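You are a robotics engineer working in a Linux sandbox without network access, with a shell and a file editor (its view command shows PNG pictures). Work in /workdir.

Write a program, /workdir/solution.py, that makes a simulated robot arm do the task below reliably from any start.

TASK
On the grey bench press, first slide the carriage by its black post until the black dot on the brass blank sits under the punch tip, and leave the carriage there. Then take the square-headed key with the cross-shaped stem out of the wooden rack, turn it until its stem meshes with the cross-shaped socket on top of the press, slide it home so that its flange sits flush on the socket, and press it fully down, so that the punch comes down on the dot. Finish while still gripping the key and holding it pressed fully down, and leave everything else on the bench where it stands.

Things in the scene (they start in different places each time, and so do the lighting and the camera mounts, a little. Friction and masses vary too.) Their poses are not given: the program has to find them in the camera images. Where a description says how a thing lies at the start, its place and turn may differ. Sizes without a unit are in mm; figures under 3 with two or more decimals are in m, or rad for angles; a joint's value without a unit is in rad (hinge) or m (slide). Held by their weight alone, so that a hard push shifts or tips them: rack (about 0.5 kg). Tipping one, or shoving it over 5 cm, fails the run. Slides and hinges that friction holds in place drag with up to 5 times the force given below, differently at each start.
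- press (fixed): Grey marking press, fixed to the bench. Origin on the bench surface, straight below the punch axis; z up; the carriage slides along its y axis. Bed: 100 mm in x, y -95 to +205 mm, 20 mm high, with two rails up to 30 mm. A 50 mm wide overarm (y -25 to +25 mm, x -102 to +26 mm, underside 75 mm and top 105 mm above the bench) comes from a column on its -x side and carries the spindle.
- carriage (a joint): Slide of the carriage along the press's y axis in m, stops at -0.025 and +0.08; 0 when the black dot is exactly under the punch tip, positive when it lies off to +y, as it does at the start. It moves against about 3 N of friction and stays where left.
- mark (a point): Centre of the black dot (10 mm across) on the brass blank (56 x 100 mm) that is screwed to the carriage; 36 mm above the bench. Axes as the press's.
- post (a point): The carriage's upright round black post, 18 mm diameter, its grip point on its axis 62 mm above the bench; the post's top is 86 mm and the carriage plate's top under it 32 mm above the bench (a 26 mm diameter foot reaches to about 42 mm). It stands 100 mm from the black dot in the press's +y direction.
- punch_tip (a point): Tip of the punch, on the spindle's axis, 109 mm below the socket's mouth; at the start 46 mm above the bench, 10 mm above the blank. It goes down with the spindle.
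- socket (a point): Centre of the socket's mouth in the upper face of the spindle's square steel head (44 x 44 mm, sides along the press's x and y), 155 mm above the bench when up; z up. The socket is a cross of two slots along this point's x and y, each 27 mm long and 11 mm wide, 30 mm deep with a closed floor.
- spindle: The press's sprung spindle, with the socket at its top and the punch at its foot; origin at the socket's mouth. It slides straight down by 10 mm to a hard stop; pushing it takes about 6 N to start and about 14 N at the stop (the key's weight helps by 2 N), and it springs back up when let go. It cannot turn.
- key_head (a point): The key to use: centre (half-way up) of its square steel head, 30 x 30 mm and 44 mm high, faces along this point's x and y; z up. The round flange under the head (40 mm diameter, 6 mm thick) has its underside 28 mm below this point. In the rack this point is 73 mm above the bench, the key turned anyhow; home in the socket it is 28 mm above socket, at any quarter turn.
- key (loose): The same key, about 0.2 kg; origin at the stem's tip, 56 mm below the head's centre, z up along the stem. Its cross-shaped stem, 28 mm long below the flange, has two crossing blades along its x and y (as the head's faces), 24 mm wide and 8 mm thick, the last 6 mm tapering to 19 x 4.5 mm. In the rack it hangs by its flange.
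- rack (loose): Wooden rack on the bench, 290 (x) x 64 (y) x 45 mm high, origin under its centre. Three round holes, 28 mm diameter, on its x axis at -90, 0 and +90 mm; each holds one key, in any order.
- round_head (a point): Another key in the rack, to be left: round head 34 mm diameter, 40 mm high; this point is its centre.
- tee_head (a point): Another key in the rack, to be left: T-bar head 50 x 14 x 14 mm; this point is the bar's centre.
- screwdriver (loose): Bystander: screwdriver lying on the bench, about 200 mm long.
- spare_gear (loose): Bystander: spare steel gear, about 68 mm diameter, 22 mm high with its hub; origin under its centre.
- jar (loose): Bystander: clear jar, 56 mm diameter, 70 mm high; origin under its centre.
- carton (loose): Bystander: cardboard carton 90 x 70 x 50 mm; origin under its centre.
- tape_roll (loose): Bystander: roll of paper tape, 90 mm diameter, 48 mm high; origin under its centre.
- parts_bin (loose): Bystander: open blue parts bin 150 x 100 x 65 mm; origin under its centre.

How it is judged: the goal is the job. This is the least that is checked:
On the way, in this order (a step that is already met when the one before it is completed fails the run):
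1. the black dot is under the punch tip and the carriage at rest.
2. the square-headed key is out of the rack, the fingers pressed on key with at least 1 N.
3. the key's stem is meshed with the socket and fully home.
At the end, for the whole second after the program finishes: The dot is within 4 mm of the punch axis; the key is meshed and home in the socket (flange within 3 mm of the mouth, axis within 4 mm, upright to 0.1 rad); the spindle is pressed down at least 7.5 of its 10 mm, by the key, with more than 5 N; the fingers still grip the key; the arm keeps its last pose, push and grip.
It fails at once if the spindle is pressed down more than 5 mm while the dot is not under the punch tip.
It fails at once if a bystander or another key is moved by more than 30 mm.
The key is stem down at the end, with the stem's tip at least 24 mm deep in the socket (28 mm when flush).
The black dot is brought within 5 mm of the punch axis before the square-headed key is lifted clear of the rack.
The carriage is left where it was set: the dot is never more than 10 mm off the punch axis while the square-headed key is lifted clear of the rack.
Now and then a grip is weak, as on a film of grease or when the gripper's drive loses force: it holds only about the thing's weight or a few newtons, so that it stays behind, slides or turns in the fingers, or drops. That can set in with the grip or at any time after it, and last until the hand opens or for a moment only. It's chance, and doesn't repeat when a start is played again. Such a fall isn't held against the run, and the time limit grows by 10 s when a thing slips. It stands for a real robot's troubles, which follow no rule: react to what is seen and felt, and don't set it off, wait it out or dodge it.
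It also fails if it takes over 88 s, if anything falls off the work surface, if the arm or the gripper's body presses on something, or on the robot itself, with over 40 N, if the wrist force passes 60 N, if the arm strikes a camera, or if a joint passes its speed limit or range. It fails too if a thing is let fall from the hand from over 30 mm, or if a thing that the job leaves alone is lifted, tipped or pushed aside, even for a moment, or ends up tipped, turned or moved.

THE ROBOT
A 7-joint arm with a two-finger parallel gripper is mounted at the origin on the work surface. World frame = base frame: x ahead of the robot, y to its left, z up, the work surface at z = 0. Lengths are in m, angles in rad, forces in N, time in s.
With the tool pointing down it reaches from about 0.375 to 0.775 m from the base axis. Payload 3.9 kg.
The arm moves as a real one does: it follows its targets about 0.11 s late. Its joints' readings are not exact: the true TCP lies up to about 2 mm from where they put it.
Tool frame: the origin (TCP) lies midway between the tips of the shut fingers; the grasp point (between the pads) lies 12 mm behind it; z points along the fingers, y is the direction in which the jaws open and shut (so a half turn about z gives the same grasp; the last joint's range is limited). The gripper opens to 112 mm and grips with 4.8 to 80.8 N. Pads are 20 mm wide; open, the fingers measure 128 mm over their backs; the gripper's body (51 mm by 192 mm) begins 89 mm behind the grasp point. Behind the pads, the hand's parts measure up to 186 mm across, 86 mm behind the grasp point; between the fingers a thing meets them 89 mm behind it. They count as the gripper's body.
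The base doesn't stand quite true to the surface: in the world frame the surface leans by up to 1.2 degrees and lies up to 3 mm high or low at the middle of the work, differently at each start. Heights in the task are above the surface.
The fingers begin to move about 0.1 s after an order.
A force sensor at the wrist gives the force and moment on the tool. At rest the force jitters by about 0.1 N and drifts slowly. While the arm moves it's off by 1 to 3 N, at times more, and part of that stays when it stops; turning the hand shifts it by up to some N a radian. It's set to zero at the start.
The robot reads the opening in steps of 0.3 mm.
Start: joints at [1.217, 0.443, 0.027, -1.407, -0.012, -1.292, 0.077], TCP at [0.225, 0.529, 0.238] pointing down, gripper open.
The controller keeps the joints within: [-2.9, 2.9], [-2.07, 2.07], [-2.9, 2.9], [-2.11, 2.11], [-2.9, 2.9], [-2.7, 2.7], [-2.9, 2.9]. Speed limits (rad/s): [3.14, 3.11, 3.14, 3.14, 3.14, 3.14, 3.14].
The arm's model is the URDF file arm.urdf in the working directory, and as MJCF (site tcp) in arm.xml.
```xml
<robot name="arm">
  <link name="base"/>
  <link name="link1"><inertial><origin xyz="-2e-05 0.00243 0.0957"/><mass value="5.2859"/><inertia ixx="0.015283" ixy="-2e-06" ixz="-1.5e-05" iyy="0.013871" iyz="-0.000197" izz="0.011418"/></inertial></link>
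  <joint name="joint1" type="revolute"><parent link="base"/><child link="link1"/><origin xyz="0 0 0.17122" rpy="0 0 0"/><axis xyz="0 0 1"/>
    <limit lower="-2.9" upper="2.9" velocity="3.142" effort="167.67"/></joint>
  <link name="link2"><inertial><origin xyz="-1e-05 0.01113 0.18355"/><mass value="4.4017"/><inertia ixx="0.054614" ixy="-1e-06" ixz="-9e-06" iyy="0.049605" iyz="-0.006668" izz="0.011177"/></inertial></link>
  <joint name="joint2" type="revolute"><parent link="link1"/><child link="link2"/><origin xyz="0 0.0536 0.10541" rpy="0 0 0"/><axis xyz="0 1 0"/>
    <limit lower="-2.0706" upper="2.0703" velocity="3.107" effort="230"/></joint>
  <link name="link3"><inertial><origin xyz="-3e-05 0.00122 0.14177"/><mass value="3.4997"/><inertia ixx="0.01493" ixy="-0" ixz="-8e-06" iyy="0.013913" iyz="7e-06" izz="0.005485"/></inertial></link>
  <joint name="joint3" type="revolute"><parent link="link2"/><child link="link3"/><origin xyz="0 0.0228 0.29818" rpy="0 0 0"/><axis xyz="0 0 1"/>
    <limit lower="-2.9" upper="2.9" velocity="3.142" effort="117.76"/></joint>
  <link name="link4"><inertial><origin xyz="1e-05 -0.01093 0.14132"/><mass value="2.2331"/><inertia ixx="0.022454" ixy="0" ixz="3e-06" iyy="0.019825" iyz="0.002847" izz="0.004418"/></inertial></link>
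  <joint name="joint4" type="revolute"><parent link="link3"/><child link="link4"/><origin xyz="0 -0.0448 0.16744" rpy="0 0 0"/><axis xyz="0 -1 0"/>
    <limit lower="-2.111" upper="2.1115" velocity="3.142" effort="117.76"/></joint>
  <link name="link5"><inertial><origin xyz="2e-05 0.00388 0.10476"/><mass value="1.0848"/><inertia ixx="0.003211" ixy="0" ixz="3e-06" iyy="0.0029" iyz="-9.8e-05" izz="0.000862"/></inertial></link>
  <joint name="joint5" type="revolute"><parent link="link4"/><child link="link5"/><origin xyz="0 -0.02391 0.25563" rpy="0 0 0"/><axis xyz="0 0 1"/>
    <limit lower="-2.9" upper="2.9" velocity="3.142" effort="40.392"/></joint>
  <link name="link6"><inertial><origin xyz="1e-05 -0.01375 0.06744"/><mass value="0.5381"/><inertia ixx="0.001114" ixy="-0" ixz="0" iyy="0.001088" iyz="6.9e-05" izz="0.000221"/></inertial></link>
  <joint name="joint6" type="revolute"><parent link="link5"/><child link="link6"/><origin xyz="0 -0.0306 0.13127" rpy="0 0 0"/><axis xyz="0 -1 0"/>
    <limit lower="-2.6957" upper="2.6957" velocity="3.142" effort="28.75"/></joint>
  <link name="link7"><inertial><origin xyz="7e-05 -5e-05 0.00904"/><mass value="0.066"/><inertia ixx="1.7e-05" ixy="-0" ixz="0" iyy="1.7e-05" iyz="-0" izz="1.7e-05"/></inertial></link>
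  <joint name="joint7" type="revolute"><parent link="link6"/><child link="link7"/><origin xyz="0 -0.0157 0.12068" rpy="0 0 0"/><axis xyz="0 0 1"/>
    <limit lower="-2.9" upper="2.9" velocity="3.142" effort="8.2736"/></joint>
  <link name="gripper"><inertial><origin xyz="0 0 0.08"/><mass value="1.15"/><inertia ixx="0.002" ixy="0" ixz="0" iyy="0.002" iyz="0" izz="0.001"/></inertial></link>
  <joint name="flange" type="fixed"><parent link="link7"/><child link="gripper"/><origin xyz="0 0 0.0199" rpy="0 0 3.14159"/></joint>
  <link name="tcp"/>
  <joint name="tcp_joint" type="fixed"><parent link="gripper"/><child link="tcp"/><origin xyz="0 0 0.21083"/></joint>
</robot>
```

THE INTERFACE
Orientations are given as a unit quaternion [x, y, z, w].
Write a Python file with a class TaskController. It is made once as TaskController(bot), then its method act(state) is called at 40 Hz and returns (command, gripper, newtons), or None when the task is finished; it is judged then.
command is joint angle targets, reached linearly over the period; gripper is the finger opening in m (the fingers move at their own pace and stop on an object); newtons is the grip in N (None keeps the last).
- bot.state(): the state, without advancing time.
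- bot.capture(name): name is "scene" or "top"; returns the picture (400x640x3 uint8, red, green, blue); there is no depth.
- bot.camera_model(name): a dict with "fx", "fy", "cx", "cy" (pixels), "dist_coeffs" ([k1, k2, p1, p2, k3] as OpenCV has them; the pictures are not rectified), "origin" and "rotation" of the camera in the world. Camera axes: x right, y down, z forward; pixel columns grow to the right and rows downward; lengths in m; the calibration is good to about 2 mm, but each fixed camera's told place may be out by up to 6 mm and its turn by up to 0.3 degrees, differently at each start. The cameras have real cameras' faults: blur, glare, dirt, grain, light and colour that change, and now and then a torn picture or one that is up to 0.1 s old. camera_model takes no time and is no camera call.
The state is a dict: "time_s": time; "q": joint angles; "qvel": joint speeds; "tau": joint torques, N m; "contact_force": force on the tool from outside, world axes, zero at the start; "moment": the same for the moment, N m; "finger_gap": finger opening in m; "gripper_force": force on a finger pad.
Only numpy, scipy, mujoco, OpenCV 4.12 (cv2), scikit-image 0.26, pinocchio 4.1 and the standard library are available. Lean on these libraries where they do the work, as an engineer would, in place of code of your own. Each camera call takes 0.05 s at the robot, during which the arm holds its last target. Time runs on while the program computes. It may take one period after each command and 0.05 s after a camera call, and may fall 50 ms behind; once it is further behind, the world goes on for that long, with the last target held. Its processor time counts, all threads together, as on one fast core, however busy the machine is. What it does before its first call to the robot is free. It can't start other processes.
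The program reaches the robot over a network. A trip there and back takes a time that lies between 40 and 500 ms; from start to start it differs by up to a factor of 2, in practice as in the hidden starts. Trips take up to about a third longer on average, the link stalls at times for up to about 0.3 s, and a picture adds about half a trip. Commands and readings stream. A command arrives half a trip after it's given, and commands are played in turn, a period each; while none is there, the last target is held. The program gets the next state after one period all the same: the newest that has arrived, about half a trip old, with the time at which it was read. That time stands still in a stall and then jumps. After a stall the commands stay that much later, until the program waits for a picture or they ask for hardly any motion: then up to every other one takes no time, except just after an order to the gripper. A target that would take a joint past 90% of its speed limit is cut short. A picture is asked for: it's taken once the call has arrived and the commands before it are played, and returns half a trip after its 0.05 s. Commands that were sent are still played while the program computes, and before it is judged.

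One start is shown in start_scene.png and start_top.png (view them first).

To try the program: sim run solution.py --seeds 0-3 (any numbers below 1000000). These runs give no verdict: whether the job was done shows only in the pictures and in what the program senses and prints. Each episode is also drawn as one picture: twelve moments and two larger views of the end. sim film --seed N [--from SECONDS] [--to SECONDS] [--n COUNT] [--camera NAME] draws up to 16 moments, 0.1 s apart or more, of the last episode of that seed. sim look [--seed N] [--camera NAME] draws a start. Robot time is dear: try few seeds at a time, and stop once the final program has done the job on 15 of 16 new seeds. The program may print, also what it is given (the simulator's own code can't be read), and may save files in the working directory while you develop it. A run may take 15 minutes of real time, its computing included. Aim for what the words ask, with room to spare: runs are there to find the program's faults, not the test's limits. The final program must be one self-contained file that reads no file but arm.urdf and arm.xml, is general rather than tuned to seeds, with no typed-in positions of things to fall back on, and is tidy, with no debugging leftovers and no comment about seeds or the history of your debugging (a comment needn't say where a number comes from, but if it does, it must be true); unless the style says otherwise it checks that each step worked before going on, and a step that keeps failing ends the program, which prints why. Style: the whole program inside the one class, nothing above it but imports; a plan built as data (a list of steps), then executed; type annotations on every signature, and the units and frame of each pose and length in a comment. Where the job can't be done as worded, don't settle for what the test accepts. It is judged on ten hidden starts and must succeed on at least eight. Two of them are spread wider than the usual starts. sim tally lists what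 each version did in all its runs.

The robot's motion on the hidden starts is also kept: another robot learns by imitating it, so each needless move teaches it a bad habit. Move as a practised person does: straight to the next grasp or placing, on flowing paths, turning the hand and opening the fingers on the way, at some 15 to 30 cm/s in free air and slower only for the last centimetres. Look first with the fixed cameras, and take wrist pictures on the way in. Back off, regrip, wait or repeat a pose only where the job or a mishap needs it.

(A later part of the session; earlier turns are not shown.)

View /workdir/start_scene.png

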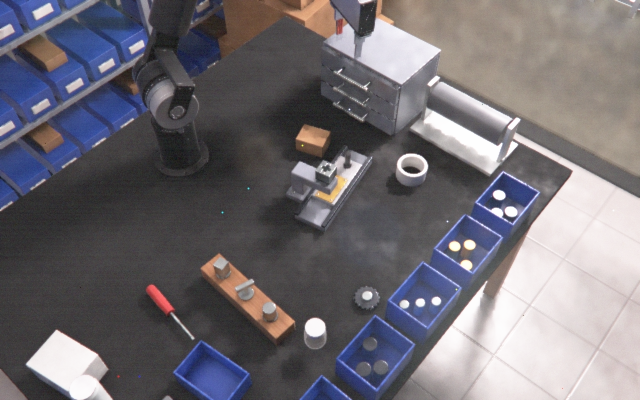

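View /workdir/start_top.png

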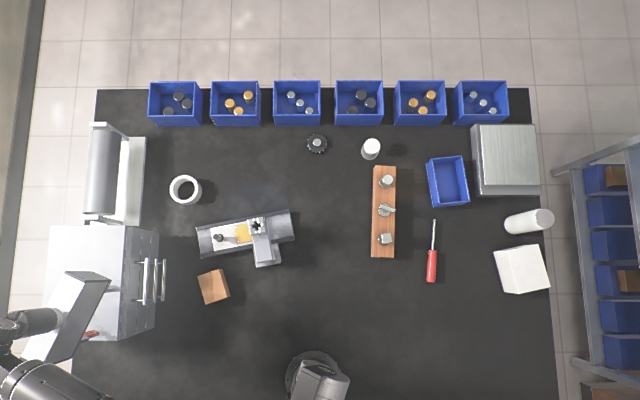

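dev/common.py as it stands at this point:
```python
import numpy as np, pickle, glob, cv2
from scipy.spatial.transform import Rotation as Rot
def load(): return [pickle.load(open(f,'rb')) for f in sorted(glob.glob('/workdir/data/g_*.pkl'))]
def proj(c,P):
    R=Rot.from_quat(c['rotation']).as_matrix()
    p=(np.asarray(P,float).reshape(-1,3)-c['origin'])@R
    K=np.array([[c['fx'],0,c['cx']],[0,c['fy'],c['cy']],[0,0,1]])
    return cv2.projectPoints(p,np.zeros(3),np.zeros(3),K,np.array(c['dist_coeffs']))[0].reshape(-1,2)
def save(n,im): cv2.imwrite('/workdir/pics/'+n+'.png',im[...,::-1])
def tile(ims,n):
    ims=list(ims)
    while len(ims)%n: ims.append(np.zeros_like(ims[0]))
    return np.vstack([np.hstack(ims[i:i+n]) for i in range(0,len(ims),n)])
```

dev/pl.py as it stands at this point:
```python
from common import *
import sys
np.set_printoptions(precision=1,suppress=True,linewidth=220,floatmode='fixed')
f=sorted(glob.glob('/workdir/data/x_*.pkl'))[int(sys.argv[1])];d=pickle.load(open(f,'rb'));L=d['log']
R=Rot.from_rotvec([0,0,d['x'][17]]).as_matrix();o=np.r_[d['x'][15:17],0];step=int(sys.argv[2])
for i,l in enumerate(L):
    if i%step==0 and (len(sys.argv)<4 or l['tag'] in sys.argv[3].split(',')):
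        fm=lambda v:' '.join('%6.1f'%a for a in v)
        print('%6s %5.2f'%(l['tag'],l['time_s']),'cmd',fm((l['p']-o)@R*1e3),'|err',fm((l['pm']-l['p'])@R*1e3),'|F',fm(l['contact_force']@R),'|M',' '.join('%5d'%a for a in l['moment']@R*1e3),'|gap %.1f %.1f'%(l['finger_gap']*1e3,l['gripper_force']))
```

```bash
cd /workdir; cat > solution.py <<'E'
import itertools
from collections import deque
from typing import Any, Callable, Generator, NamedTuple, Optional, Sequence

import cv2
import mujoco
import numpy as np
from scipy.optimize import least_squares
from scipy.spatial.transform import Rotation, Slerp


class TaskController:
    """Sets the press's carriage, then fits the square-headed key into the socket and presses it down.

    Units are m, rad, N and s, and poses are in the world frame, unless a comment says otherwise.
    Outlines of the press and the rack are fitted to both cameras at once, together with the
    cameras' own errors and the bench's lean. Gripping the post corrects that fit by touch, and
    the key goes in by feel. Motions are generators that yield once per control period.
    """

    class Step(NamedTuple):
        name: str
        run: Callable[[], Generator]
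        tries: int

    class Setback(Exception):
        """A step's check failed; the plan goes on at the step named by resume (None: give up)."""

        def __init__(self, why: str, resume: Optional[str]) -> None:
            super().__init__(why)
            self.resume = resume

    class Edges(NamedTuple):
        """Where one camera sees a body's outline."""
        camera: str
        body: str
        points: np.ndarray  # on the outline, m, body frame
        pixels: np.ndarray  # where they were seen, px
        normals: np.ndarray  # unit vectors across the outline, in the picture
        spread: np.ndarray  # standard deviation along the normals, px

    PERIOD = 0.025  # s
    CAMERAS = ("top", "scene")
    MID_REACH = 0.575  # m from the base axis
    UP = np.array([0.0, 0.0, 1.0])
    DOWN = np.array([[0.0, 1.0, 0.0], [1.0, 0.0, 0.0], [0.0, 0.0, -1.0]])  # tool pointing down, jaws along x

    # Layout of the scene vector, which holds all that is estimated.
    CAMERA_ERROR = {"top": slice(0, 6), "scene": slice(6, 12)}  # shift (m, world), turn (rad, camera frame)
    BENCH = slice(12, 15)  # height at mid reach on the x axis (m), slopes along world x and y
    PRESS = [15, 16, 17]  # x, y (m), yaw (rad), world
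    SLIDE = 18  # the dot's offset from the punch, m along the press's y
    RACK = [19, 20, 21]  # x, y (m), yaw (rad), world
    KEY = [22, 23, 24]  # x, y (m), yaw (rad), rack frame
    PRIOR = np.array(([0.003] * 3 + [0.002] * 3) * 2 + [0.0017, 0.009, 0.009] + [1.0] * 10)  # standard deviations

    # Boxes (x0, x1, y0, y1, z0, z1) in mm, in each body's frame, whose origin is on the bench.
    # Sizes that the task does not give were measured in the cameras' pictures.
    BOXES = {
        "press": [(-38, 38, -95, 205, 0, 20), (-50, -38, -95, 205, 0, 30), (38, 50, -95, 205, 0, 30),
                  (-112, -50, -40, 40, 0, 20), (-101, 25.5, -24.3, 24.3, 75, 105), (-22, 22, -22, 22, 125, 155)],
        "carriage": [(-37.5, 37.5, -55, 125, 20, 32), (-28, 28, -50, 50, 32, 36)],
        "rack": [(-145, 145, -32, 32, 0, 45)],
        "square": [(-15, 15, -15, 15, 51, 95)],
        "tee": [(-25, 25, -7, 7, 81, 95)],
    }
    SCREENS = {  # column, spindle and post: they hide edges but are not fitted
        "press": [(-102, -58, -25, 25, 20, 75), (-12, 12, -12, 12, 46, 125)],
        "carriage": [(-9, 9, 91, 109, 32, 85)],
    }
    HOLES = (-0.09, 0.0, 0.09)  # m along the rack's x

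    POST_GRIP = np.array([0.0, 0.1, 0.055])  # TCP on the post, m, carriage frame
    SOCKET = np.array([0.0, 0.0, 0.155])  # the socket's mouth, m, press frame
    RACKED_TIP = 0.017  # the stem's tip above the bench, key in the rack, m
    TIP_TO_TCP = 0.043  # the TCP above the stem's tip when the key is gripped, m
    POST_WIDTH, HEAD_WIDTH = 0.018, 0.030  # m
    STEM, STROKE = 0.028, 0.010  # the stem's length and the spindle's travel, m
    OVER_PRESS = 0.185  # height above the bench at which the TCP or the stem's tip crosses the press, m
    HOVER = 0.008  # the stem's tip above the mouth when the descent by feel begins, m
    ROOM = 0.028  # extra finger opening when closing in on a thing, m

    FREE_SPEED, NEAR_SPEED, FEEL_SPEED = 0.30, 0.07, 0.03  # m/s
    ACCELERATION = 0.6  # m/s^2
    TURN_SPEED = 1.2  # rad/s
    LIGHT_GRIP, FIRM_GRIP = 6.0, 60.0  # N
    TOUCH, PUSH = 3.5, 19.0  # axial force that means contact, and the spindle on its stop, N
    SIDE_STIFFNESS = 6000.0  # the arm's sideways give under load, N/m
    SLIDE_TOLERANCE = 0.0015  # m
    # Places tried in turn when the stem misses the socket, m along the press's x and y.
    SEARCH = 0.001 * np.array([(0, 4.5), (0, -4.5), (4.5, 0), (-4.5, 0), (4.5, 5), (-4.5, 5), (-4.5, -5), (4.5, -5),
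                               (0, -9.5), (0, 9.5)])

    def __init__(self, bot: Any) -> None:
        self.model = mujoco.MjModel.from_xml_path("arm.xml")
        self.data = mujoco.MjData(self.model)
        self.outlines = self.build_outlines()
        self.bot = bot
        self.cameras = {name: bot.camera_model(name) for name in self.CAMERAS}
        self.pictures: dict[str, list[np.ndarray]] = {name: [] for name in self.CAMERAS}
        self.views: dict[str, dict[str, Any]] = {}
        self.scene = np.zeros(len(self.PRIOR))
        self.covariance = np.diag(self.PRIOR ** 2)

        self.state = bot.state()
        self.q = np.array(self.state["q"])
        self.tcp, self.tcp_rot = self.forward(self.q)  # as measured
        self.goal, self.goal_rot = self.tcp, self.tcp_rot  # as commanded
        self.lookout = self.tcp, self.tcp_rot  # from here the arm hides nothing
        self.opening, self.grip = float(self.state["finger_gap"]), self.LIGHT_GRIP
        self.forces: deque[np.ndarray] = deque(maxlen=8)  # newest wrist forces, N, world
        self.unloaded = np.zeros(3)  # wrist force just before the expected contact, N, world
        self.tip = np.zeros(3)  # the gripped stem's tip, m, tool frame
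        self.key_rot = np.eye(3)  # the gripped key's axes, tool frame
        self.aim = np.zeros(3)  # where the stem's tip is sent, m from the socket's mouth, press axes
        self.misses = 0

        self.plan = [
            self.Step("survey", self.survey, 5),
            self.Step("reach post", self.reach_post, 3),
            self.Step("grip post", self.grip_post, 4),
            self.Step("slide carriage", self.slide_carriage, 6),
            self.Step("reach key", self.reach_key, 4),
            self.Step("grip key", self.grip_key, 4),
            self.Step("carry key", self.carry_key, 4),
            self.Step("insert key", self.insert_key, len(self.SEARCH) + 4),
            self.Step("press key", self.press_key, 4),
        ]
        self.job = self.execute()

    def act(self, state: dict[str, Any]) -> Optional[tuple[np.ndarray, float, float]]:
        self.state = state
        self.tcp, self.tcp_rot = self.forward(state["q"])
        self.forces.append(np.array(state["contact_force"]))
        try:
            next(self.job)
        except StopIteration:
            return None
        self.q = self.inverse(self.q, self.goal, self.goal_rot)
        return self.q, self.opening, self.grip

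    def execute(self) -> Generator:
        """Runs the plan; a failed check sends it back to an earlier step, a limited number of times."""
        names = [step.name for step in self.plan]
        failures = dict.fromkeys(names, 0)
        index = 0
        while index < len(self.plan):
            step = self.plan[index]
            try:
                yield from step.run()
                index += 1
            except self.Setback as setback:
                failures[step.name] += 1
                print(f"{self.state['time_s']:.1f} s, {step.name}: {setback}")
                if setback.resume is None or failures[step.name] >= step.tries:
                    print(f"Giving up at '{step.name}': {setback}")
                    return
                index = names.index(setback.resume)
        print(f"Done: the stem's tip is {self.depth() * 1000:.1f} mm below the raised socket's mouth, "
              f"pressed with {self.load()[2]:.0f} N.")

    # ------------------------------------------------------------------ the steps

    def survey(self) -> Generator:
        """Finds the press, its carriage, the rack and the square-headed key; each try adds pictures."""
        yield
        for name in self.CAMERAS:
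            self.look(name, keep=True)
        guesses = {name: np.zeros(len(self.PRIOR)) for name in self.CAMERAS}
        self.find_press(guesses)
        self.find_rack(guesses)
        self.scene = guesses["top"]
        self.adjust([self.measure(n, guesses[n], b) for n in self.CAMERAS for b in ("press", "rack")])
        self.scene[self.SLIDE] = self.find_carriage(self.CAMERAS)
        if self.find_key() < 0.1:
            raise self.Setback("cannot tell which key has the square head", "survey")
        bodies = ("press", "carriage", "rack", "square")
        for _ in range(2):
            self.adjust([self.measure(n, self.scene, b) for n in self.CAMERAS for b in bodies])
        for body in bodies:
            if self.agreement(self.scene[None], body, self.CAMERAS)[0] < 0.18:
                raise self.Setback(f"the {body} outline does not fit the pictures", "survey")

    def reach_post(self) -> Generator:
        rot, _ = self.frame(self.scene, "press")
        post = self.place(self.scene, "carriage", self.POST_GRIP)
        level = (self.goal + post) / 2
        level[2] = self.goal[2]
        self.opening = self.POST_WIDTH + self.ROOM
        yield from self.move([level, post + 0.09 * rot[:, 2], post], self.nearest(rot, self.DOWN, 2), straight=0.035)

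    def grip_post(self) -> Generator:
        """Grips across the slide, where the post cannot give way, and so learns where the press is."""
        if not (yield from self.close_on(self.POST_WIDTH)):
            yield from self.back_off_post()
            raise self.Setback("the post is not between the fingers", "reach post")
        across = self.tcp_rot[:, 1]
        trials = self.scene + np.vstack([np.zeros(len(self.scene)), 1e-6 * np.eye(len(self.scene))])
        seen = self.place(trials, "carriage", self.POST_GRIP) @ across
        slope = (seen[1:] - seen[0]) / 1e-6
        gain = self.covariance @ slope / (slope @ self.covariance @ slope + 0.0008 ** 2)
        self.scene = self.scene + gain * (self.tcp @ across - seen[0])
        self.covariance = self.covariance - np.outer(gain, slope @ self.covariance)

    def slide_carriage(self) -> Generator:
        """Moves the post by the dot's offset, allowing for the arm's give, and looks before letting go."""
        along = self.frame(self.scene, "press")[0][:, 1]
        start, offset, drag = self.tcp @ along, self.scene[self.SLIDE], 0.0
        origin = self.goal + along * (start - self.goal @ along)
        count = int((0.5 + 11 * abs(offset)) / self.PERIOD)
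        for i in range(1, count + 1):
            drag += 0.3 * (max(self.load()[1] * np.sign(offset), drag) - drag)
            self.goal = origin - along * self.ease(i / count) * (offset + np.sign(offset) * drag / self.SIDE_STIFFNESS)
            yield
        yield from self.pause(0.2)
        self.look("scene")
        yield
        expected = offset + self.tcp @ along - start
        seen = self.find_carriage(["scene"])
        if abs(seen - expected) > self.SLIDE_TOLERANCE:
            self.look("top")
            seen = self.find_carriage(self.CAMERAS)
        slipped = abs(seen - expected) > 0.003 or not self.holding(self.POST_WIDTH)
        self.scene[self.SLIDE] = seen if slipped else (seen + expected) / 2
        report = f"the dot is {self.scene[self.SLIDE] * 1000:.1f} mm off the punch"
        if abs(self.scene[self.SLIDE]) <= self.SLIDE_TOLERANCE:
            print(report.capitalize() + ".")
        elif not slipped:
            raise self.Setback(report, "slide carriage")
        else:
            yield from self.release(self.POST_WIDTH)
            yield from self.move([self.place(self.scene, "carriage", self.POST_GRIP)], speed=self.NEAR_SPEED)
            raise self.Setback("the post slipped; " + report, "grip post")

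    def reach_key(self) -> Generator:
        """Lets go, crosses the press if need be, and comes down on the key with the least turn of the hand."""
        rot, origin = self.frame(self.scene, "square")
        up = rot[:, 2]
        key = origin + (self.RACKED_TIP + self.TIP_TO_TCP) * up
        rise = max(self.OVER_PRESS - (self.goal - origin) @ up, 0.0)
        if np.linalg.norm(np.cross(self.goal - key, up)) < 0.03:
            path = [key + 0.06 * up, key]
        else:
            path = [self.goal + rise * up, origin + self.OVER_PRESS * up, key]
        self.opening = self.HEAD_WIDTH + self.ROOM
        yield from self.pause(0.15)
        yield from self.move(path, self.nearest(rot, self.DOWN, 4), straight=0.04)

    def grip_key(self) -> Generator:
        if not (yield from self.close_on(self.HEAD_WIDTH)):
            gap = self.state["finger_gap"]
            yield from self.release(self.HEAD_WIDTH)
            yield from self.relocate_key()
            raise self.Setback(f"the fingers closed to {gap * 1000:.0f} mm, not on the head's flats", "reach key")
        self.note_grasp(self.place(self.scene, "square", self.RACKED_TIP * self.UP), self.frame(self.scene, "square")[0])

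    def carry_key(self) -> Generator:
        """Draws the key out of the rack and brings it over the socket, turned to mesh."""
        rot, origin = self.frame(self.scene, "press")
        up = rot[:, 2]
        turned = self.nearest(rot, self.key_rot.T, 4)
        self.aim, self.misses = np.zeros(3), 0
        hover = origin + rot @ self.SOCKET + self.HOVER * up - turned @ self.tip
        apex = hover + (self.OVER_PRESS - self.SOCKET[2] - self.HOVER) * up
        yield from self.move([self.goal + up * ((apex - self.goal) @ up), apex, hover], turned, straight=0.035,
                             stop=self.key_lost)
        yield from self.check_key()

    def insert_key(self) -> Generator:
        """Lowers the key until it rests on something, and tells from the depth whether it is home."""
        depth = yield from self.feel_down()
        yield from self.check_key()
        if depth > self.STEM - 0.006:
            return
        rot, _ = self.frame(self.scene, "press")
        yield from self.move([self.goal + rot[:, 2] * (self.depth(commanded=True) - depth + 0.003)], speed=self.NEAR_SPEED)
        if depth > 0.006 and (yield from self.stem_is_captive()):
            yield from self.regrip_in_socket()
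            raise self.Setback(f"the key stopped {depth * 1000:.0f} mm deep in the socket; gripped it anew", "insert key")
        if self.misses == len(self.SEARCH):
            raise self.Setback("the stem does not find the socket", None)
        self.tip = self.tip + self.goal_rot.T @ rot[:, 2] * depth
        aim = np.append(self.SEARCH[self.misses], 0.0)
        self.misses += 1
        yield from self.move([self.place(self.scene, "press", self.SOCKET + aim + 0.003 * self.UP) - self.goal_rot @ self.tip],
                             speed=self.NEAR_SPEED)
        raise self.Setback(f"the stem landed beside the socket, at a depth of {depth * 1000:.1f} mm", "insert key")

    def press_key(self) -> Generator:
        """Builds up the push on the spindle's stop, and checks that it holds without the key sliding."""
        up = self.frame(self.scene, "press")[0][:, 2]
        deepest = self.STEM + self.STROKE + 0.006
        lead, steady = 0.002, 0.0
        for _ in range(int(6 / self.PERIOD)):
            if steady > 0.4 or self.depth() > deepest or not self.holding(self.HEAD_WIDTH):
                break
            if self.load()[2] > self.PUSH:
                steady += self.PERIOD
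            else:
                steady, lead = 0.0, min(lead + 0.0006 * self.PERIOD, 0.0035)
                room = self.depth() + lead - self.depth(commanded=True)
                self.goal = self.goal - up * np.clip(room, 0.0, self.FEEL_SPEED * self.PERIOD)
            yield
        if steady > 0.4 and self.depth() > self.STEM + self.STROKE - 0.006 and self.holding(self.HEAD_WIDTH):
            return
        why = (f"the grip gave way: {self.load()[2]:.0f} N at a depth of {self.depth() * 1000:.0f} mm, "
               f"{self.state['gripper_force']:.0f} N on the pads")
        yield from self.regrip_in_socket()
        raise self.Setback(why, "insert key")

    # ------------------------------------------------------------------ touch and recovery

    def load(self) -> np.ndarray:
        """Contact force on the tool, N, press axes."""
        return (np.mean(list(self.forces)[-2:], axis=0) - self.unloaded) @ self.frame(self.scene, "press")[0]

    def depth(self, commanded: bool = False) -> float:
        """The stem's tip below the raised socket's mouth, m."""
        rot, origin = self.frame(self.scene, "press")
        tip = (self.goal if commanded else self.tcp) + self.goal_rot @ self.tip
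        return float(self.SOCKET[2] - (tip - origin) @ rot[:, 2])

    def holding(self, width: float) -> bool:
        return abs(self.state["finger_gap"] - width) < 0.0025 and self.state["gripper_force"] > 0.5 * self.LIGHT_GRIP

    def key_lost(self) -> bool:
        return self.state["finger_gap"] < self.HEAD_WIDTH - 0.006

    def close_on(self, width: float) -> Generator[None, None, bool]:
        """Closes lightly, moves the hand over if one finger stops first, then grips firmly."""
        across, was_open = self.goal_rot[:, 1], self.opening
        self.opening, self.grip = 0.0, self.LIGHT_GRIP
        gaps: deque[float] = deque(maxlen=8)
        for _ in range(int(4 / self.PERIOD)):
            yield
            gap = self.state["finger_gap"]
            if gap > was_open - 0.006:
                self.unloaded = np.mean(list(self.forces)[-4:], axis=0)
                continue
            gaps.append(gap)
            if gap < width - 0.004:
                return False
            if self.holding(width) and len(gaps) > 2 and gaps[-3] - gap < 0.0005:
                self.grip = self.FIRM_GRIP
                self.goal = self.goal + across * ((self.tcp - self.goal) @ across)
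                yield from self.pause(0.1)
                return True
            push = (self.forces[-1] - self.unloaded) @ across
            if len(gaps) == gaps.maxlen and np.ptp(gaps) < 0.0005:
                if abs(push) > 2.0:
                    shift = (self.tcp - self.goal) @ across + np.sign(push) * (gap - width) / 2
                    self.goal = self.goal + across * np.clip(shift, -0.0004, 0.0004)
                else:
                    self.grip = min(self.grip + 1.0, 0.4 * self.FIRM_GRIP)
        return False

    def release(self, width: float) -> Generator:
        self.opening = width + self.ROOM
        yield from self.wait_for(lambda: self.state["finger_gap"] > width + self.ROOM / 2, 2.0)

    def note_grasp(self, tip: np.ndarray, rot: np.ndarray) -> None:
        """Records the key in the hand from its tip and axes in the world; the jaws centre and square it."""
        self.tip = (tip - self.tcp) @ self.tcp_rot * [1, 0, 1]
        axis = rot[:, 2] @ self.tcp_rot * [1, 0, 1]
        axis /= np.linalg.norm(axis)
        self.key_rot = np.column_stack([[0, 1, 0], np.cross(axis, [0, 1, 0]), axis])

    def feel_down(self) -> Generator[None, None, float]:
        """Lowers the key, giving way sideways; returns the depth (m) at which it came to rest on something.

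        The readings come late, so the target may lead the deepest point known to be free only by
        as much as the sprung spindle can take up.
        """
        rot, _ = self.frame(self.scene, "press")
        start = free = self.depth(commanded=True)
        speed, blocked, zeroed = 0.0, 0.0, False
        for _ in range(int(12 / self.PERIOD)):
            depth, load = self.depth(), self.load()
            if not zeroed:
                self.unloaded = np.mean(list(self.forces)[-5:], axis=0)
                zeroed = start - 0.001 < depth < start + 0.002 and self.forces_calm()
            elif load[2] < self.TOUCH:
                free, blocked = max(free, depth), 0.0
            else:
                blocked += self.PERIOD
            if self.key_lost() or free > self.STEM + 0.012 or blocked > (0.05 if free > self.STEM - 0.006 else 1.0):
                break
            side = np.linalg.norm(load[:2])
            if zeroed and side > 2.5:
                shift = ((self.tcp - self.goal) @ rot)[:2] + load[:2] / (3 * self.SIDE_STIFFNESS)
                self.goal = self.goal + rot[:, :2] @ np.clip(0.2 * shift, -0.0003, 0.0003)
            lead = self.STROKE + 0.0015 if free > 0.006 else 0.007
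            room = max(free + lead - self.depth(commanded=True), 0.0)
            speed = min(speed + 0.2 * self.PERIOD, self.FEEL_SPEED, room / 0.1)
            self.goal = self.goal - rot[:, 2] * speed * self.PERIOD
            yield
        return free

    def forces_calm(self) -> bool:
        return bool(np.ptp(list(self.forces)[-5:], axis=0).max() < 3.0)

    def stem_is_captive(self) -> Generator[None, None, bool]:
        """Whether the socket's walls stop a small sideways move."""
        centre = self.goal
        yield from self.move([centre + 0.0045 * self.goal_rot[:, 1]], speed=self.FEEL_SPEED)
        yield from self.pause(1.0)
        captive = np.linalg.norm(self.load()[:2]) > 5.0
        yield from self.move([centre], speed=self.FEEL_SPEED)
        return captive

    def regrip_in_socket(self) -> Generator:
        """Lets the key settle home in the socket and takes a fresh grip on it."""
        rot, origin = self.frame(self.scene, "press")
        tip = self.goal + self.goal_rot @ self.tip
        tip = tip + rot[:, 2] * (self.depth(commanded=True) - self.STEM)
        yield from self.release(self.HEAD_WIDTH)
        yield from self.move([tip + self.TIP_TO_TCP * rot[:, 2]], self.nearest(rot, self.DOWN, 4), speed=self.NEAR_SPEED)
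        if not (yield from self.close_on(self.HEAD_WIDTH)):
            yield from self.relocate_key()
            raise self.Setback("the key is not in the socket", "reach key")
        self.note_grasp(tip, rot)

    def check_key(self) -> Generator:
        if self.key_lost():
            print(f"{self.state['time_s']:.1f} s: the key has slipped out of the fingers")
            yield from self.relocate_key()
            raise self.Setback("the key was lost and found again", "reach key")

    def relocate_key(self) -> Generator:
        yield from self.withdraw()
        for name in self.CAMERAS:
            self.look(name)
        if self.find_key() < 0.1:
            raise self.Setback("the key is not in the rack", None)

    def back_off_post(self) -> Generator:
        yield from self.release(self.POST_WIDTH)
        yield from self.withdraw()
        for name in self.CAMERAS:
            self.look(name)
        self.scene[self.SLIDE] = self.find_carriage(self.CAMERAS)

    def withdraw(self) -> Generator:
        """Takes the hand out of the cameras' way."""
        position, rot = self.lookout
        self.opening = self.HEAD_WIDTH + self.ROOM
        yield from self.move([np.append(self.goal[:2], max(self.goal[2], position[2])), position], rot)
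        yield from self.pause(0.2)

    # ------------------------------------------------------------------ motion

    def forward(self, q: np.ndarray) -> tuple[np.ndarray, np.ndarray]:
        """The TCP's position (m) and axes in the world at joint angles q (rad)."""
        self.data.qpos[:] = q
        mujoco.mj_kinematics(self.model, self.data)
        return self.data.site_xpos[0].copy(), self.data.site_xmat[0].reshape(3, 3).copy()

    def inverse(self, q: np.ndarray, position: np.ndarray, rot: np.ndarray) -> np.ndarray:
        """Joint angles near q for a TCP pose in the world; the third joint moves little, so the elbow stays up."""
        jacobian, mobility = np.zeros((6, 7)), np.array([1, 1, 0.05, 1, 1, 1, 1])
        for _ in range(3):
            reached, reached_rot = self.forward(q)
            mujoco.mj_comPos(self.model, self.data)
            mujoco.mj_jacSite(self.model, self.data, jacobian[:3], jacobian[3:], 0)
            error = np.append(position - reached, Rotation.from_matrix(rot @ reached_rot.T).as_rotvec())
            step = mobility * (jacobian.T @ np.linalg.solve(jacobian * mobility @ jacobian.T + 1e-5 * np.eye(6), error))
            q = np.clip(q + np.clip(step, -0.02, 0.02), *(self.model.jnt_range.T * 0.98))
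        return q

    def nearest(self, rot: np.ndarray, tool: np.ndarray, symmetry: int) -> np.ndarray:
        """Of the tool orientations that a body's symmetry about its z allows, the one nearest the present."""
        options = rot @ self.turn(np.arange(symmetry) * 2 * np.pi / symmetry) @ tool
        return options[np.einsum("nij,ij->n", options, self.goal_rot).argmax()]

    @staticmethod
    def ease(share: Any) -> Any:
        return share * share * (3 - 2 * share)

    def move(self, waypoints: Sequence[np.ndarray], rot: Optional[np.ndarray] = None, speed: float = FREE_SPEED,
             straight: float = 0.0, stop: Callable[[], bool] = bool) -> Generator:
        """Follows the waypoints (m, world) with rounded corners, turning the hand to rot on the way.

        For `straight` m at both ends the hand moves slowly and does not turn. It brakes once stop() is true.
        """
        corners = [self.goal]
        for point in waypoints:
            if np.linalg.norm(point - corners[-1]) > 1e-5:
                corners.append(point)
        if len(corners) == 1:
            return
        path = [corners[0][None]]
        u = np.linspace(0, 1, 20)[1:, None]
        for before, corner, after in zip(corners, corners[1:], corners[2:]):
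            ends = []
            for other in (before, after):
                length = np.linalg.norm(other - corner)
                outer = other is corners[0] or other is corners[-1]
                cut = min(max(length - straight, 0.6 * length) if outer else 0.49 * length, 0.09)
                ends.append(corner + (other - corner) * cut / length)
            path += [ends[0][None], (1 - u) ** 2 * ends[0] + 2 * u * (1 - u) * corner + u * u * ends[1]]
        path = np.vstack(path + [corners[-1][None]])
        marks = np.append(0, np.cumsum(np.linalg.norm(np.diff(path, axis=0), axis=1)))
        total = marks[-1]
        turn = Slerp([0, 1], Rotation.from_matrix([self.goal_rot, self.goal_rot if rot is None else rot]))
        margin = min(straight, total / 4)
        speed = min(speed, self.TURN_SPEED * (total - 2 * margin) / (1.5 * np.linalg.norm(turn.rotvecs) + 1e-9))

        # Speed limits along the path: bends, the slow ends, and what acceleration allows between them.
        s = np.linspace(0, total, 200)
        points = np.column_stack([np.interp(s, marks, axis) for axis in path.T])
        bend = cv2.GaussianBlur(np.gradient(np.gradient(points, s, axis=0), s, axis=0), (1, 9), 0)
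        limit = np.minimum(speed, np.sqrt(self.ACCELERATION / (np.linalg.norm(bend, axis=1) + 1e-9)))
        limit[np.minimum(s, total - s) < 0.6 * margin] = min(speed, self.NEAR_SPEED)
        limit[[0, -1]] = 0
        limit = np.sqrt((limit ** 2 + 2 * self.ACCELERATION * np.abs(s[:, None] - s)).min(1))
        times = np.append(0, np.cumsum(2 * np.diff(s) / (limit[1:] + limit[:-1])))
        run = np.interp(np.arange(-4, times[-1] / self.PERIOD + 5) * self.PERIOD, times, s)
        run = np.convolve(run, np.ones(5) / 5, "valid")

        clock, pace = 0.0, 1.0
        while clock < len(run) - 1 and pace > 0:
            pace -= 0.07 * (pace < 1 or stop())
            clock += max(pace, 0.0)
            done = np.interp(clock, np.arange(len(run)), run)
            self.goal = np.array([np.interp(done, marks, axis) for axis in path.T])
            self.goal_rot = turn(self.ease(np.clip((done - margin) / (total - 2 * margin), 0, 1))).as_matrix()
            yield

    def pause(self, seconds: float) -> Generator:
        yield from self.wait_for(bool, seconds)

    def wait_for(self, condition: Callable[[], bool], seconds: float) -> Generator:
        for _ in range(round(seconds / self.PERIOD)):
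            if condition():
                return
            yield

    # ------------------------------------------------------------------ geometry

    @staticmethod
    def turn(yaw: Any) -> np.ndarray:
        return Rotation.from_rotvec(np.multiply.outer(yaw, [0.0, 0.0, 1.0])).as_matrix()

    @staticmethod
    def outline(corners: Any, z: float) -> np.ndarray:
        """A level polygon (mm) at height z (mm), cut into short segments: (n, 2 ends, 3), in m."""
        corners = np.asarray(corners, float)
        segments = []
        for a, b in zip(corners, np.roll(corners, -1, axis=0)):
            cuts = np.linspace(a, b, max(1, round(np.linalg.norm(b - a) / 13)) + 1)
            segments += [[[*p, z], [*q, z]] for p, q in zip(cuts, cuts[1:])]
        return np.array(segments) / 1000

    def build_outlines(self) -> dict[str, np.ndarray]:
        """The edges of each body's upper faces, in its own frame."""
        def disc(y: float, radius: float, z: float, sides: int) -> np.ndarray:
            corners = self.turn(np.arange(sides) * 2 * np.pi / sides)[:, :2, 0]
            return self.outline(corners * radius / np.cos(np.pi / sides) ** (2 / 3) + [0, y], z)

        parts = {body: [self.outline([(x0, y0), (x1, y0), (x1, y1), (x0, y1)], z) for x0, x1, y0, y1, _, z in boxes]
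                 for body, boxes in self.BOXES.items()}
        # The rails' inner edges merge with the carriage's, so they are left out.
        parts["press"] = [part[~np.isclose(np.abs(part[:, :, 0]), 0.038).all(1)] for part in parts["press"]]
        slot = np.array([(5, -5), (12.5, -5), (12.5, 5)])
        parts["press"].append(self.outline(np.vstack([slot @ self.turn(k * np.pi / 2)[:2, :2].T for k in range(4)]), 155))
        parts["carriage"] += [disc(0, 5, 36, 4), disc(100, 9, 86, 8)]
        parts["round"] = [disc(0, 17, 91, 8)]
        return {body: np.vstack(part) for body, part in parts.items()}

    def frame(self, scene: np.ndarray, body: str) -> tuple[np.ndarray, np.ndarray]:
        """A body's axes and origin (m) in the world, for one scene vector or a stack of them."""
        x, y, yaw = scene[..., self.PRESS if body in self.SCREENS else self.RACK].T
        height, slope_x, slope_y = scene[..., self.BENCH].T
        rot = Rotation.from_rotvec(np.stack([slope_y, -slope_x, 0 * x], -1)).as_matrix() @ self.turn(yaw)
        origin = np.stack([x, y, height + slope_x * (x - self.MID_REACH) + slope_y * y], -1)
        if body == "carriage":
            origin = origin + rot[..., 1] * scene[..., [self.SLIDE]]
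        elif body not in ("press", "rack"):
            origin = origin + rot[..., 0] * scene[..., self.KEY[:1]] + rot[..., 1] * scene[..., self.KEY[1:2]]
            rot = rot @ self.turn(scene[..., self.KEY[2]])
        return rot, origin

    def place(self, scene: np.ndarray, body: str, points: np.ndarray) -> np.ndarray:
        """A point or points (m, body frame) in the world."""
        rot, origin = self.frame(scene, body)
        return points @ np.swapaxes(rot, -1, -2) + (origin if points.ndim == 1 else origin[..., None, :])

    def project(self, name: str, scene: np.ndarray, points: np.ndarray) -> np.ndarray:
        """Pixels at which a camera, corrected as in the scene vector, sees points (m, world)."""
        camera, error = self.cameras[name], scene[self.CAMERA_ERROR[name]]
        rot = (Rotation.from_quat(camera["rotation"]) * Rotation.from_rotvec(error[3:])).as_matrix()
        local = (points - camera["origin"] - error[:3]) @ rot
        u, v = local[..., 0] / local[..., 2], local[..., 1] / local[..., 2]
        k1, k2, p1, p2, k3 = camera["dist_coeffs"]
        r2 = u * u + v * v
        radial = 1 + r2 * (k1 + r2 * (k2 + r2 * k3))
        return np.stack([camera["fx"] * (u * radial + 2 * p1 * u * v + p2 * (r2 + 2 * u * u)) + camera["cx"],
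                         camera["fy"] * (v * radial + 2 * p2 * u * v + p1 * (r2 + 2 * v * v)) + camera["cy"]], -1)

    def visible(self, name: str, scene: np.ndarray, body: str) -> np.ndarray:
        """Which of a body's outline segments a camera sees clearly."""
        segments, eye = self.outlines[body], self.cameras[name]["origin"]
        if body == "rack":  # an edge above a side seen at a glancing angle is confused with that side's foot
            rot, origin = self.frame(scene, body)
            eye, along = (eye - origin) @ rot, segments[:, 1] - segments[:, 0]
            facing = np.cross(eye - segments[:, 0], along)[:, 2] / np.linalg.norm(along, axis=1) / eye[2]
            return (facing < 0.02) | (facing > 0.3)
        clear = np.ones(len(segments), bool)
        if body in self.SCREENS:
            points = self.place(scene, body, segments.mean(1)) + 0.0005 * self.UP
            for owner, screens in self.SCREENS.items():
                rot, origin = self.frame(scene, owner)
                boxes = (np.reshape(self.BOXES[owner] + screens, (-1, 1, 3, 2)) + [[-2, 2], [-2, 2], [0, 0]]) / 1000
                cuts = (boxes - ((points - origin) @ rot)[..., None]) / ((eye - points) @ rot)[..., None]
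                clear &= (np.maximum(cuts.min(3).max(2), 0) >= cuts.max(3).min(2)).all(0)
        return clear

    # ------------------------------------------------------------------ vision

    def look(self, name: str, keep: bool = False) -> None:
        """Takes a picture; with keep, it is averaged with the earlier ones of the unchanged scene."""
        self.pictures[name] = self.pictures[name] * keep + [self.bot.capture(name)]
        picture = cv2.GaussianBlur(np.mean(self.pictures[name], axis=0, dtype=np.float32), (0, 0), 0.6)
        slopes = [cv2.Sobel(picture, cv2.CV_32F, *order, scale=1 / 8) for order in ((1, 0), (0, 1))]
        grain = float(np.median(np.linalg.norm(slopes[1][::4, ::4], axis=-1)))
        self.views[name] = {"picture": picture, "slopes": slopes, "grain": grain}

    @staticmethod
    def sample(picture: np.ndarray, pixels: np.ndarray) -> np.ndarray:
        values = cv2.remap(picture, pixels.reshape(len(pixels), -1, 2).astype(np.float32), None, cv2.INTER_LINEAR)
        return values.reshape(pixels.shape[:-1] + picture.shape[2:])

    def contrast(self, name: str, scene: np.ndarray, ends: np.ndarray) -> np.ndarray:
        """How well segments (..., 2 ends, 3; m, world) lie on edges in a picture: 0 for not at all, up to 1."""
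        a, b = np.moveaxis(self.project(name, scene, ends), -2, 0)
        along = ((b - a) / np.linalg.norm(b - a, axis=-1, keepdims=True)).astype(np.float32)
        view = self.views[name]
        gx, gy = (self.sample(s, 0.7 * a + 0.3 * b) + self.sample(s, 0.3 * a + 0.7 * b) for s in view["slopes"])
        across = np.linalg.norm(gx * along[..., 1:] - gy * along[..., :1], axis=-1)
        lengthwise = np.linalg.norm(gx * along[..., :1] + gy * along[..., 1:], axis=-1)
        return (across - lengthwise) / (across + lengthwise + 40 + 4 * view["grain"])

    def agreement(self, trials: np.ndarray, body: str, names: Sequence[str], cull: bool = True) -> np.ndarray:
        """The mean contrast along a body's outline for each of a stack of scene vectors."""
        ends = self.place(trials, body, self.outlines[body].reshape(-1, 3)).reshape(len(trials), -1, 2, 3)
        middle = trials[len(trials) // 2]
        return np.mean([self.contrast(name, middle, ends[:, self.visible(name, middle, body) | (not cull)]).mean(1)
                        for name in names], axis=0)

    @staticmethod
    def vary(scene: np.ndarray, entries: Sequence[int], offsets: Sequence[np.ndarray]) -> np.ndarray:
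        """Copies of a scene vector with every combination of offsets added to the given entries."""
        steps = np.array(list(itertools.product(*offsets)))
        trials = np.tile(scene, (len(steps), 1))
        trials[:, entries] += steps
        return trials

    def plan_view(self, name: str, z: float, cell: float) -> tuple[np.ndarray, np.ndarray, np.ndarray]:
        """A picture mapped onto the level plane at z (m): its cells' x and y (m, world), colours, and nearness."""
        grid = np.stack(np.meshgrid(np.arange(0.1, 0.95, cell), np.arange(-0.7, 0.7, cell), [z], indexing="ij"), -1)[:, :, 0]
        colours = self.sample(self.views[name]["picture"], self.project(name, np.zeros(len(self.PRIOR)), grid))
        return grid[..., :2], colours, np.abs(np.linalg.norm(grid[..., :2], axis=-1) - self.MID_REACH) < 0.27

    def correlate(self, image: np.ndarray, shape: Callable[[np.ndarray], np.ndarray], half: int, cell: float,
                  yaws: np.ndarray) -> np.ndarray:
        """A plan view's correlation with a shape at each yaw; the shape is a function of (|x|, |y|) in m."""
        side = np.arange(-half, half + 1) * cell
        spots = np.stack(np.meshgrid(side, side, indexing="ij"), -1)
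        padded = np.pad(image, half, mode="edge")
        templates = (shape(np.abs(spots @ self.turn(yaw)[:2, :2])).astype(np.float32) for yaw in yaws)
        return np.array([cv2.matchTemplate(padded, template, cv2.TM_CCOEFF_NORMED) for template in templates])

    def find_press(self, guesses: dict[str, np.ndarray]) -> None:
        """Puts each camera's own idea of the press's pose in its guess: dark crosses, tested by the outline."""
        def cross(p: np.ndarray) -> np.ndarray:
            return np.clip(np.maximum(p.max(-1) - 0.0135, p.min(-1) - 0.0055) / 0.004, -0.5, 0.5)

        cell, slack, crosses = 0.0028, 6, {}
        for name in self.CAMERAS:
            grid, colours, near = self.plan_view(name, self.SOCKET[2], cell)
            grey = colours.mean(-1)
            spread = np.sqrt(np.maximum(cv2.blur(grey * grey, (13, 13)) - cv2.blur(grey, (13, 13)) ** 2, 0))
            fit = self.correlate(grey, cross, 6, cell, np.radians(np.arange(0, 90, 15))).max(0)
            crosses[name] = fit * spread / (spread + 4) * near
        both = sum(cv2.dilate(fit, np.ones((slack + 1, slack + 1))) for fit in crosses.values())
        yaws, best = np.radians(np.arange(-180, 180, 2)), -np.inf
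        for _ in range(5):
            i, j = np.unravel_index(both.argmax(), both.shape)
            both[max(0, i - 2 * slack):i + 2 * slack, max(0, j - 2 * slack):j + 2 * slack] = 0
            window = np.s_[max(0, i - slack):i + slack + 1, max(0, j - slack):j + slack + 1]
            trials = {}
            for name in self.CAMERAS:
                x, y = grid[window].reshape(-1, 2)[crosses[name][window].argmax()]
                trials[name] = self.vary(np.zeros(len(self.PRIOR)), self.PRESS, ([x], [y], yaws))
            score = sum(self.agreement(trials[name], "press", [name], cull=False) for name in self.CAMERAS)
            if score.max() > best:
                best = score.max()
                guesses.update({name: trials[name][score.argmax()] for name in self.CAMERAS})
        for name in self.CAMERAS:
            trials = self.vary(guesses[name], self.PRESS, np.outer([0.0015, 0.0015, 0.012], range(-2, 3)))
            guesses[name] = trials[self.agreement(trials, "press", [name]).argmax()]

    def find_rack(self, guesses: dict[str, np.ndarray]) -> None:
        """Puts each camera's own idea of the rack's pose in its guess: a wood-coloured bar, then its outline."""
        def bar(p: np.ndarray) -> np.ndarray:
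            return (p[..., 0] < 0.145) & (p[..., 1] < 0.032)

        cell, yaws, wood = 0.007, np.radians(np.arange(-90, 90, 5)), 0
        for name in self.CAMERAS:
            grid, colours, near = self.plan_view(name, 0.045, cell)
            wood = wood + np.clip((colours[..., 0] - colours[..., 2]) / (colours.sum(-1) + 100), 0, 0.15)
        wood[::2] += 0.002  # keeps the correlation defined where there is no colour at all
        fit = self.correlate(wood, bar, 24, cell, yaws) * near
        k, i, j = np.unravel_index(fit.argmax(), fit.shape)
        for name in self.CAMERAS:
            guesses[name][self.RACK] = *grid[i, j], yaws[k]
            for offsets in ([np.arange(-6, 7) * 0.003] * 2 + [np.arange(-3, 4) * 0.02],
                            np.outer([0.0007, 0.0007, 0.004], range(-2, 3))):
                trials = self.vary(guesses[name], self.RACK, offsets)
                guesses[name] = trials[self.agreement(trials, "rack", [name]).argmax()]

    def find_carriage(self, names: Sequence[str]) -> float:
        """The dot's offset from the punch, m along the press's y, searched over the whole travel."""
        offsets = np.arange(-0.028, 0.084, 0.0005)
        trials = self.vary(self.scene, [self.SLIDE], [offsets - self.scene[self.SLIDE]])
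        score = np.concatenate([self.agreement(part, "carriage", names) for part in np.array_split(trials, 28)])
        return float(offsets[cv2.GaussianBlur(score, (1, 0), 0, sigmaY=2).argmax()])

    def find_key(self) -> float:
        """Puts the square-headed key in the scene vector; returns its lead over the next likeliest hole."""
        play = np.arange(-2, 3) * 0.001
        turns = {"square": np.arange(-45, 45, 5), "round": np.arange(0, 45, 15), "tee": np.arange(0, 180, 6)}
        self.scene[self.KEY] = 0
        scores, poses = {}, {}
        for hole, head in itertools.product(self.HOLES, turns):
            trials = self.vary(self.scene, self.KEY, (hole + play, play, np.radians(turns[head])))
            score = self.agreement(trials, head, self.CAMERAS)
            scores[hole, head], poses[hole, head] = score.max(), trials[score.argmax()]
        total = {hole: max(sum(scores[pair] for pair in zip(order, turns))
                           for order in itertools.permutations(self.HOLES) if order[0] == hole) for hole in self.HOLES}
        best, second = sorted(self.HOLES, key=total.get, reverse=True)[:2]
        self.scene = poses[best, "square"]
        return float(total[best] - total[second])

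    def measure(self, name: str, scene: np.ndarray, body: str) -> Edges:
        """Finds the picture's edge within two pixels of each visible outline segment."""
        segments = self.outlines[body][self.visible(name, scene, body)]
        ends = self.project(name, scene, self.place(scene, body, segments.reshape(-1, 3))).reshape(-1, 2, 2)
        along = ends[:, 1] - ends[:, 0]
        normals = along[:, ::-1] * [1, -1] / np.linalg.norm(along, axis=1, keepdims=True)
        shifts = np.linspace(-2, 2, 17)
        spots = (ends[:, None, None, 0] + along[:, None, None] * np.linspace(0.15, 0.85, 4)[:, None]
                 + normals[:, None, None] * shifts[:, None, None])
        view = self.views[name]
        gx, gy = (self.sample(slope, spots).mean(2) for slope in view["slopes"])
        strength = np.linalg.norm(gx * normals[:, None, :1] + gy * normals[:, None, 1:], axis=-1)
        peak = (strength * np.exp(-(shifts / 2.5) ** 2)).argmax(1)
        strength = strength * (np.abs(shifts - shifts[peak][:, None]) < 1.1)
        top = strength.max(1)
        weight = np.maximum(strength - 0.7 * top[:, None], 1e-9)
        shift = weight @ shifts / weight.sum(1)
        sharp = (np.abs(shift) < 1.5) & (top > 2 * view["grain"])
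        return self.Edges(name, body, segments.mean(1)[sharp], (ends.mean(1) + normals * shift[:, None])[sharp],
                          normals[sharp], 0.4 + (3 + view["grain"]) / top[sharp])

    def adjust(self, edges: Sequence[Edges]) -> None:
        """Fits the whole scene vector to the edges; outliers count less, and the priors count in full."""
        def residuals(scene: np.ndarray) -> np.ndarray:
            misfit = np.concatenate([
                ((self.project(e.camera, scene, self.place(scene, e.body, e.points)) - e.pixels) * e.normals).sum(1) / e.spread
                for e in edges])
            return np.append(np.sign(misfit) * np.sqrt(2 * np.log1p(misfit ** 2 / 2)), scene / self.PRIOR)

        fit = least_squares(residuals, self.scene, x_scale="jac", method="lm", ftol=1e-3, xtol=1e-5)
        self.scene, self.covariance = fit.x, np.linalg.inv(fit.jac.T @ fit.jac)
E
cat > dev/off.py <<'E'
import sys,os; sys.path.insert(0,'/workdir'); os.chdir('/workdir')
from common import *
from solution import TaskController as T
import time
cv2.setNumThreads(1)
np.set_printoptions(precision=1,suppress=True,linewidth=200)
class Bot:
    def __init__(s,d): s.d=d;s.k={'top':0,'scene':0}
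    def camera_model(s,n): return s.d['cam'][n]
    def state(s): return s.d['state']
    def capture(s,n): s.k[n]+=1; return s.d['img'][n][(s.k[n]-1)%len(s.d['img'][n])]
if __name__=='__main__':
  for i,d in enumerate(load()):
    c=T(Bot(d));t=time.process_time()
    try: list(c.survey())
    except T.Setback as e: print(e)
    t=time.process_time()-t
    print(i,'%.2f'%t,c.scene[12:]*1e3,[round(float(c.agreement(c.scene[None],b,c.CAMERAS)[0]),2) for b in('press','carriage','rack','square')],[round(c.find_carriage(n)*1e3,1) for n in(['top'],['scene'],c.CAMERAS)])
  for f in sorted(glob.glob('/workdir/data/x_*.pkl'))[:2]:
    d=pickle.load(open(f,'rb'));d['state']=d['log'][0];d['img']={'top':[i[1] for i in d['imgs']],'scene':[i[2] for i in d['imgs']]}
    c=T(Bot(d));c.scene=d['x']
    for k in range(4):
        c.look('top');c.look('scene');print([round(c.find_carriage(n)*1e3,1) for n in(['top'],['scene'],c.CAMERAS)])
E
cd dev; OMP_NUM_THREADS=1 OPENBLAS_NUM_THREADS=1 python off.py
```

```text
0 1.99 [   0.3  -14.     3.9  422.6  155.9  317.    38.2  610.7 -190.2   14.4  -89.3    0.9  499.7] [0.5, 0.42, 0.65, 0.54] [38.5, 38.5, 38.5]
1 1.87 [   1.8   -5.6   11.4  539.7  134.6 -344.    61.7  439.7 -246.3   10.    -0.     0.4  673.5] [0.38, 0.42, 0.59, 0.53] [61.0, 62.0, 61.5]
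2 1.99 [   1.7   -0.4   12.   546.1  131.  -286.9   52.   620.5 -267.4  -66.6    0.     0.3 -418.3] [0.43, 0.47, 0.61, 0.51] [51.5, 53.0, 52.0]
3 2.11 [  -0.4   13.4   -0.8  520.9   33.8   55.6   28.9  471.8 -132.1   73.4   89.6    1.1 -409. ] [0.46, 0.47, 0.62, 0.58] [29.5, 31.5, 30.5]
4 2.01 [   1.2  -17.    -5.1  554.8   81.6 -296.5   52.1  524.2 -114.6  111.8    0.3    1.3 -436. ] [0.48, 0.51, 0.63, 0.58] [52.0, 52.0, 52.0]
5 2.04 [   0.1   -6.9   14.6  621.8  144.4 -153.9   28.9  487.1 -118.6 -134.9   89.2    1.2 -359.2] [0.41, 0.31, 0.62, 0.46] [29.5, 28.5, 29.0]
6 1.92 [  1.6 -11.9   0.8 483.  147.3 -84.5  69.8 604.  -90.8  58.7 -89.2   0.8  63.4] [0.47, 0.52, 0.56, 0.53] [69.0, 70.0, 69.5]
7 2.39 [   0.1   -8.8   -6.8  560.5   19.1  197.3   63.3  538.  -174.9 -118.1    0.6    0.5 -389. ] [0.48, 0.53, 0.65, 0.57] [63.0, 66.0, 64.5]
8 2.68 [   1.4  -12.3   -6.4  506.6  119.9  192.2   57.   612.7 -141.2 -143.2  -89.2    0.1   20.4] [0.38, 0.39, 0.63, 0.44] [56.0, 58.5, 57.0]
9 2.14 [   1.6    5.6   10.9  623.    81.7 -192.7   38.5  514.8 -302.3   87.5  -89.8   -0.2   25. ] [0.46, 0.48, 0.59, 0.54] [38.5, 40.0, 39.0]
10 2.09 [   0.8  -14.4    7.4  598.1   46.9 -247.5   48.1  580.  -209.4  -22.2   89.5    0.5  462.3] [0.48, 0.49, 0.65, 0.5] [47.5, 49.0, 48.0]
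11 2.17 [   1.4    7.   -11.6  518.   187.  -231.7   40.9  448.7  -94.9  118.8   -0.7    0.6  685.1] [0.46, 0.44, 0.54, 0.56] [41.0, 41.5, 41.0]
12 2.11 [  -0.3   -1.1   -8.4  457.3   35.  -327.3   31.4  428.6 -172.2  139.    -0.     0.5 -542.8] [0.42, 0.32, 0.59, 0.53] [32.0, 32.5, 32.5]
13 2.07 [   0.5  -12.1    2.   608.7   28.9 -169.7   28.7  519.4 -261.4  121.7  -89.4   -0.   521.9] [0.47, 0.4, 0.55, 0.58] [28.5, 30.0, 29.5]
14 1.66 [   1.2    6.5   -7.4  632.1  144.8  253.1   53.4  417.7 -255.2   -6.8   89.9    0.6 -637.5] [0.45, 0.39, 0.6, 0.48] [52.5, 55.5, 54.0]
15 2.19 [  -0.3   -3.6   14.2  534.7  196.4 -318.4   50.9  523.2 -234.5  -13.8  -89.1   -0.   340.6] [0.46, 0.4, 0.58, 0.59] [51.5, 53.0, 52.0]
[-9.5, 4.5, 3.5]
[2.0, 3.0, 2.5]
[3.5, 3.0, 3.0]
[5.5, 3.0, 5.0]
[6.5, 2.0, 5.5]
[3.0, 2.0, 3.0]
[3.5, 2.0, 3.0]
[4.5, 1.5, 4.0]
```

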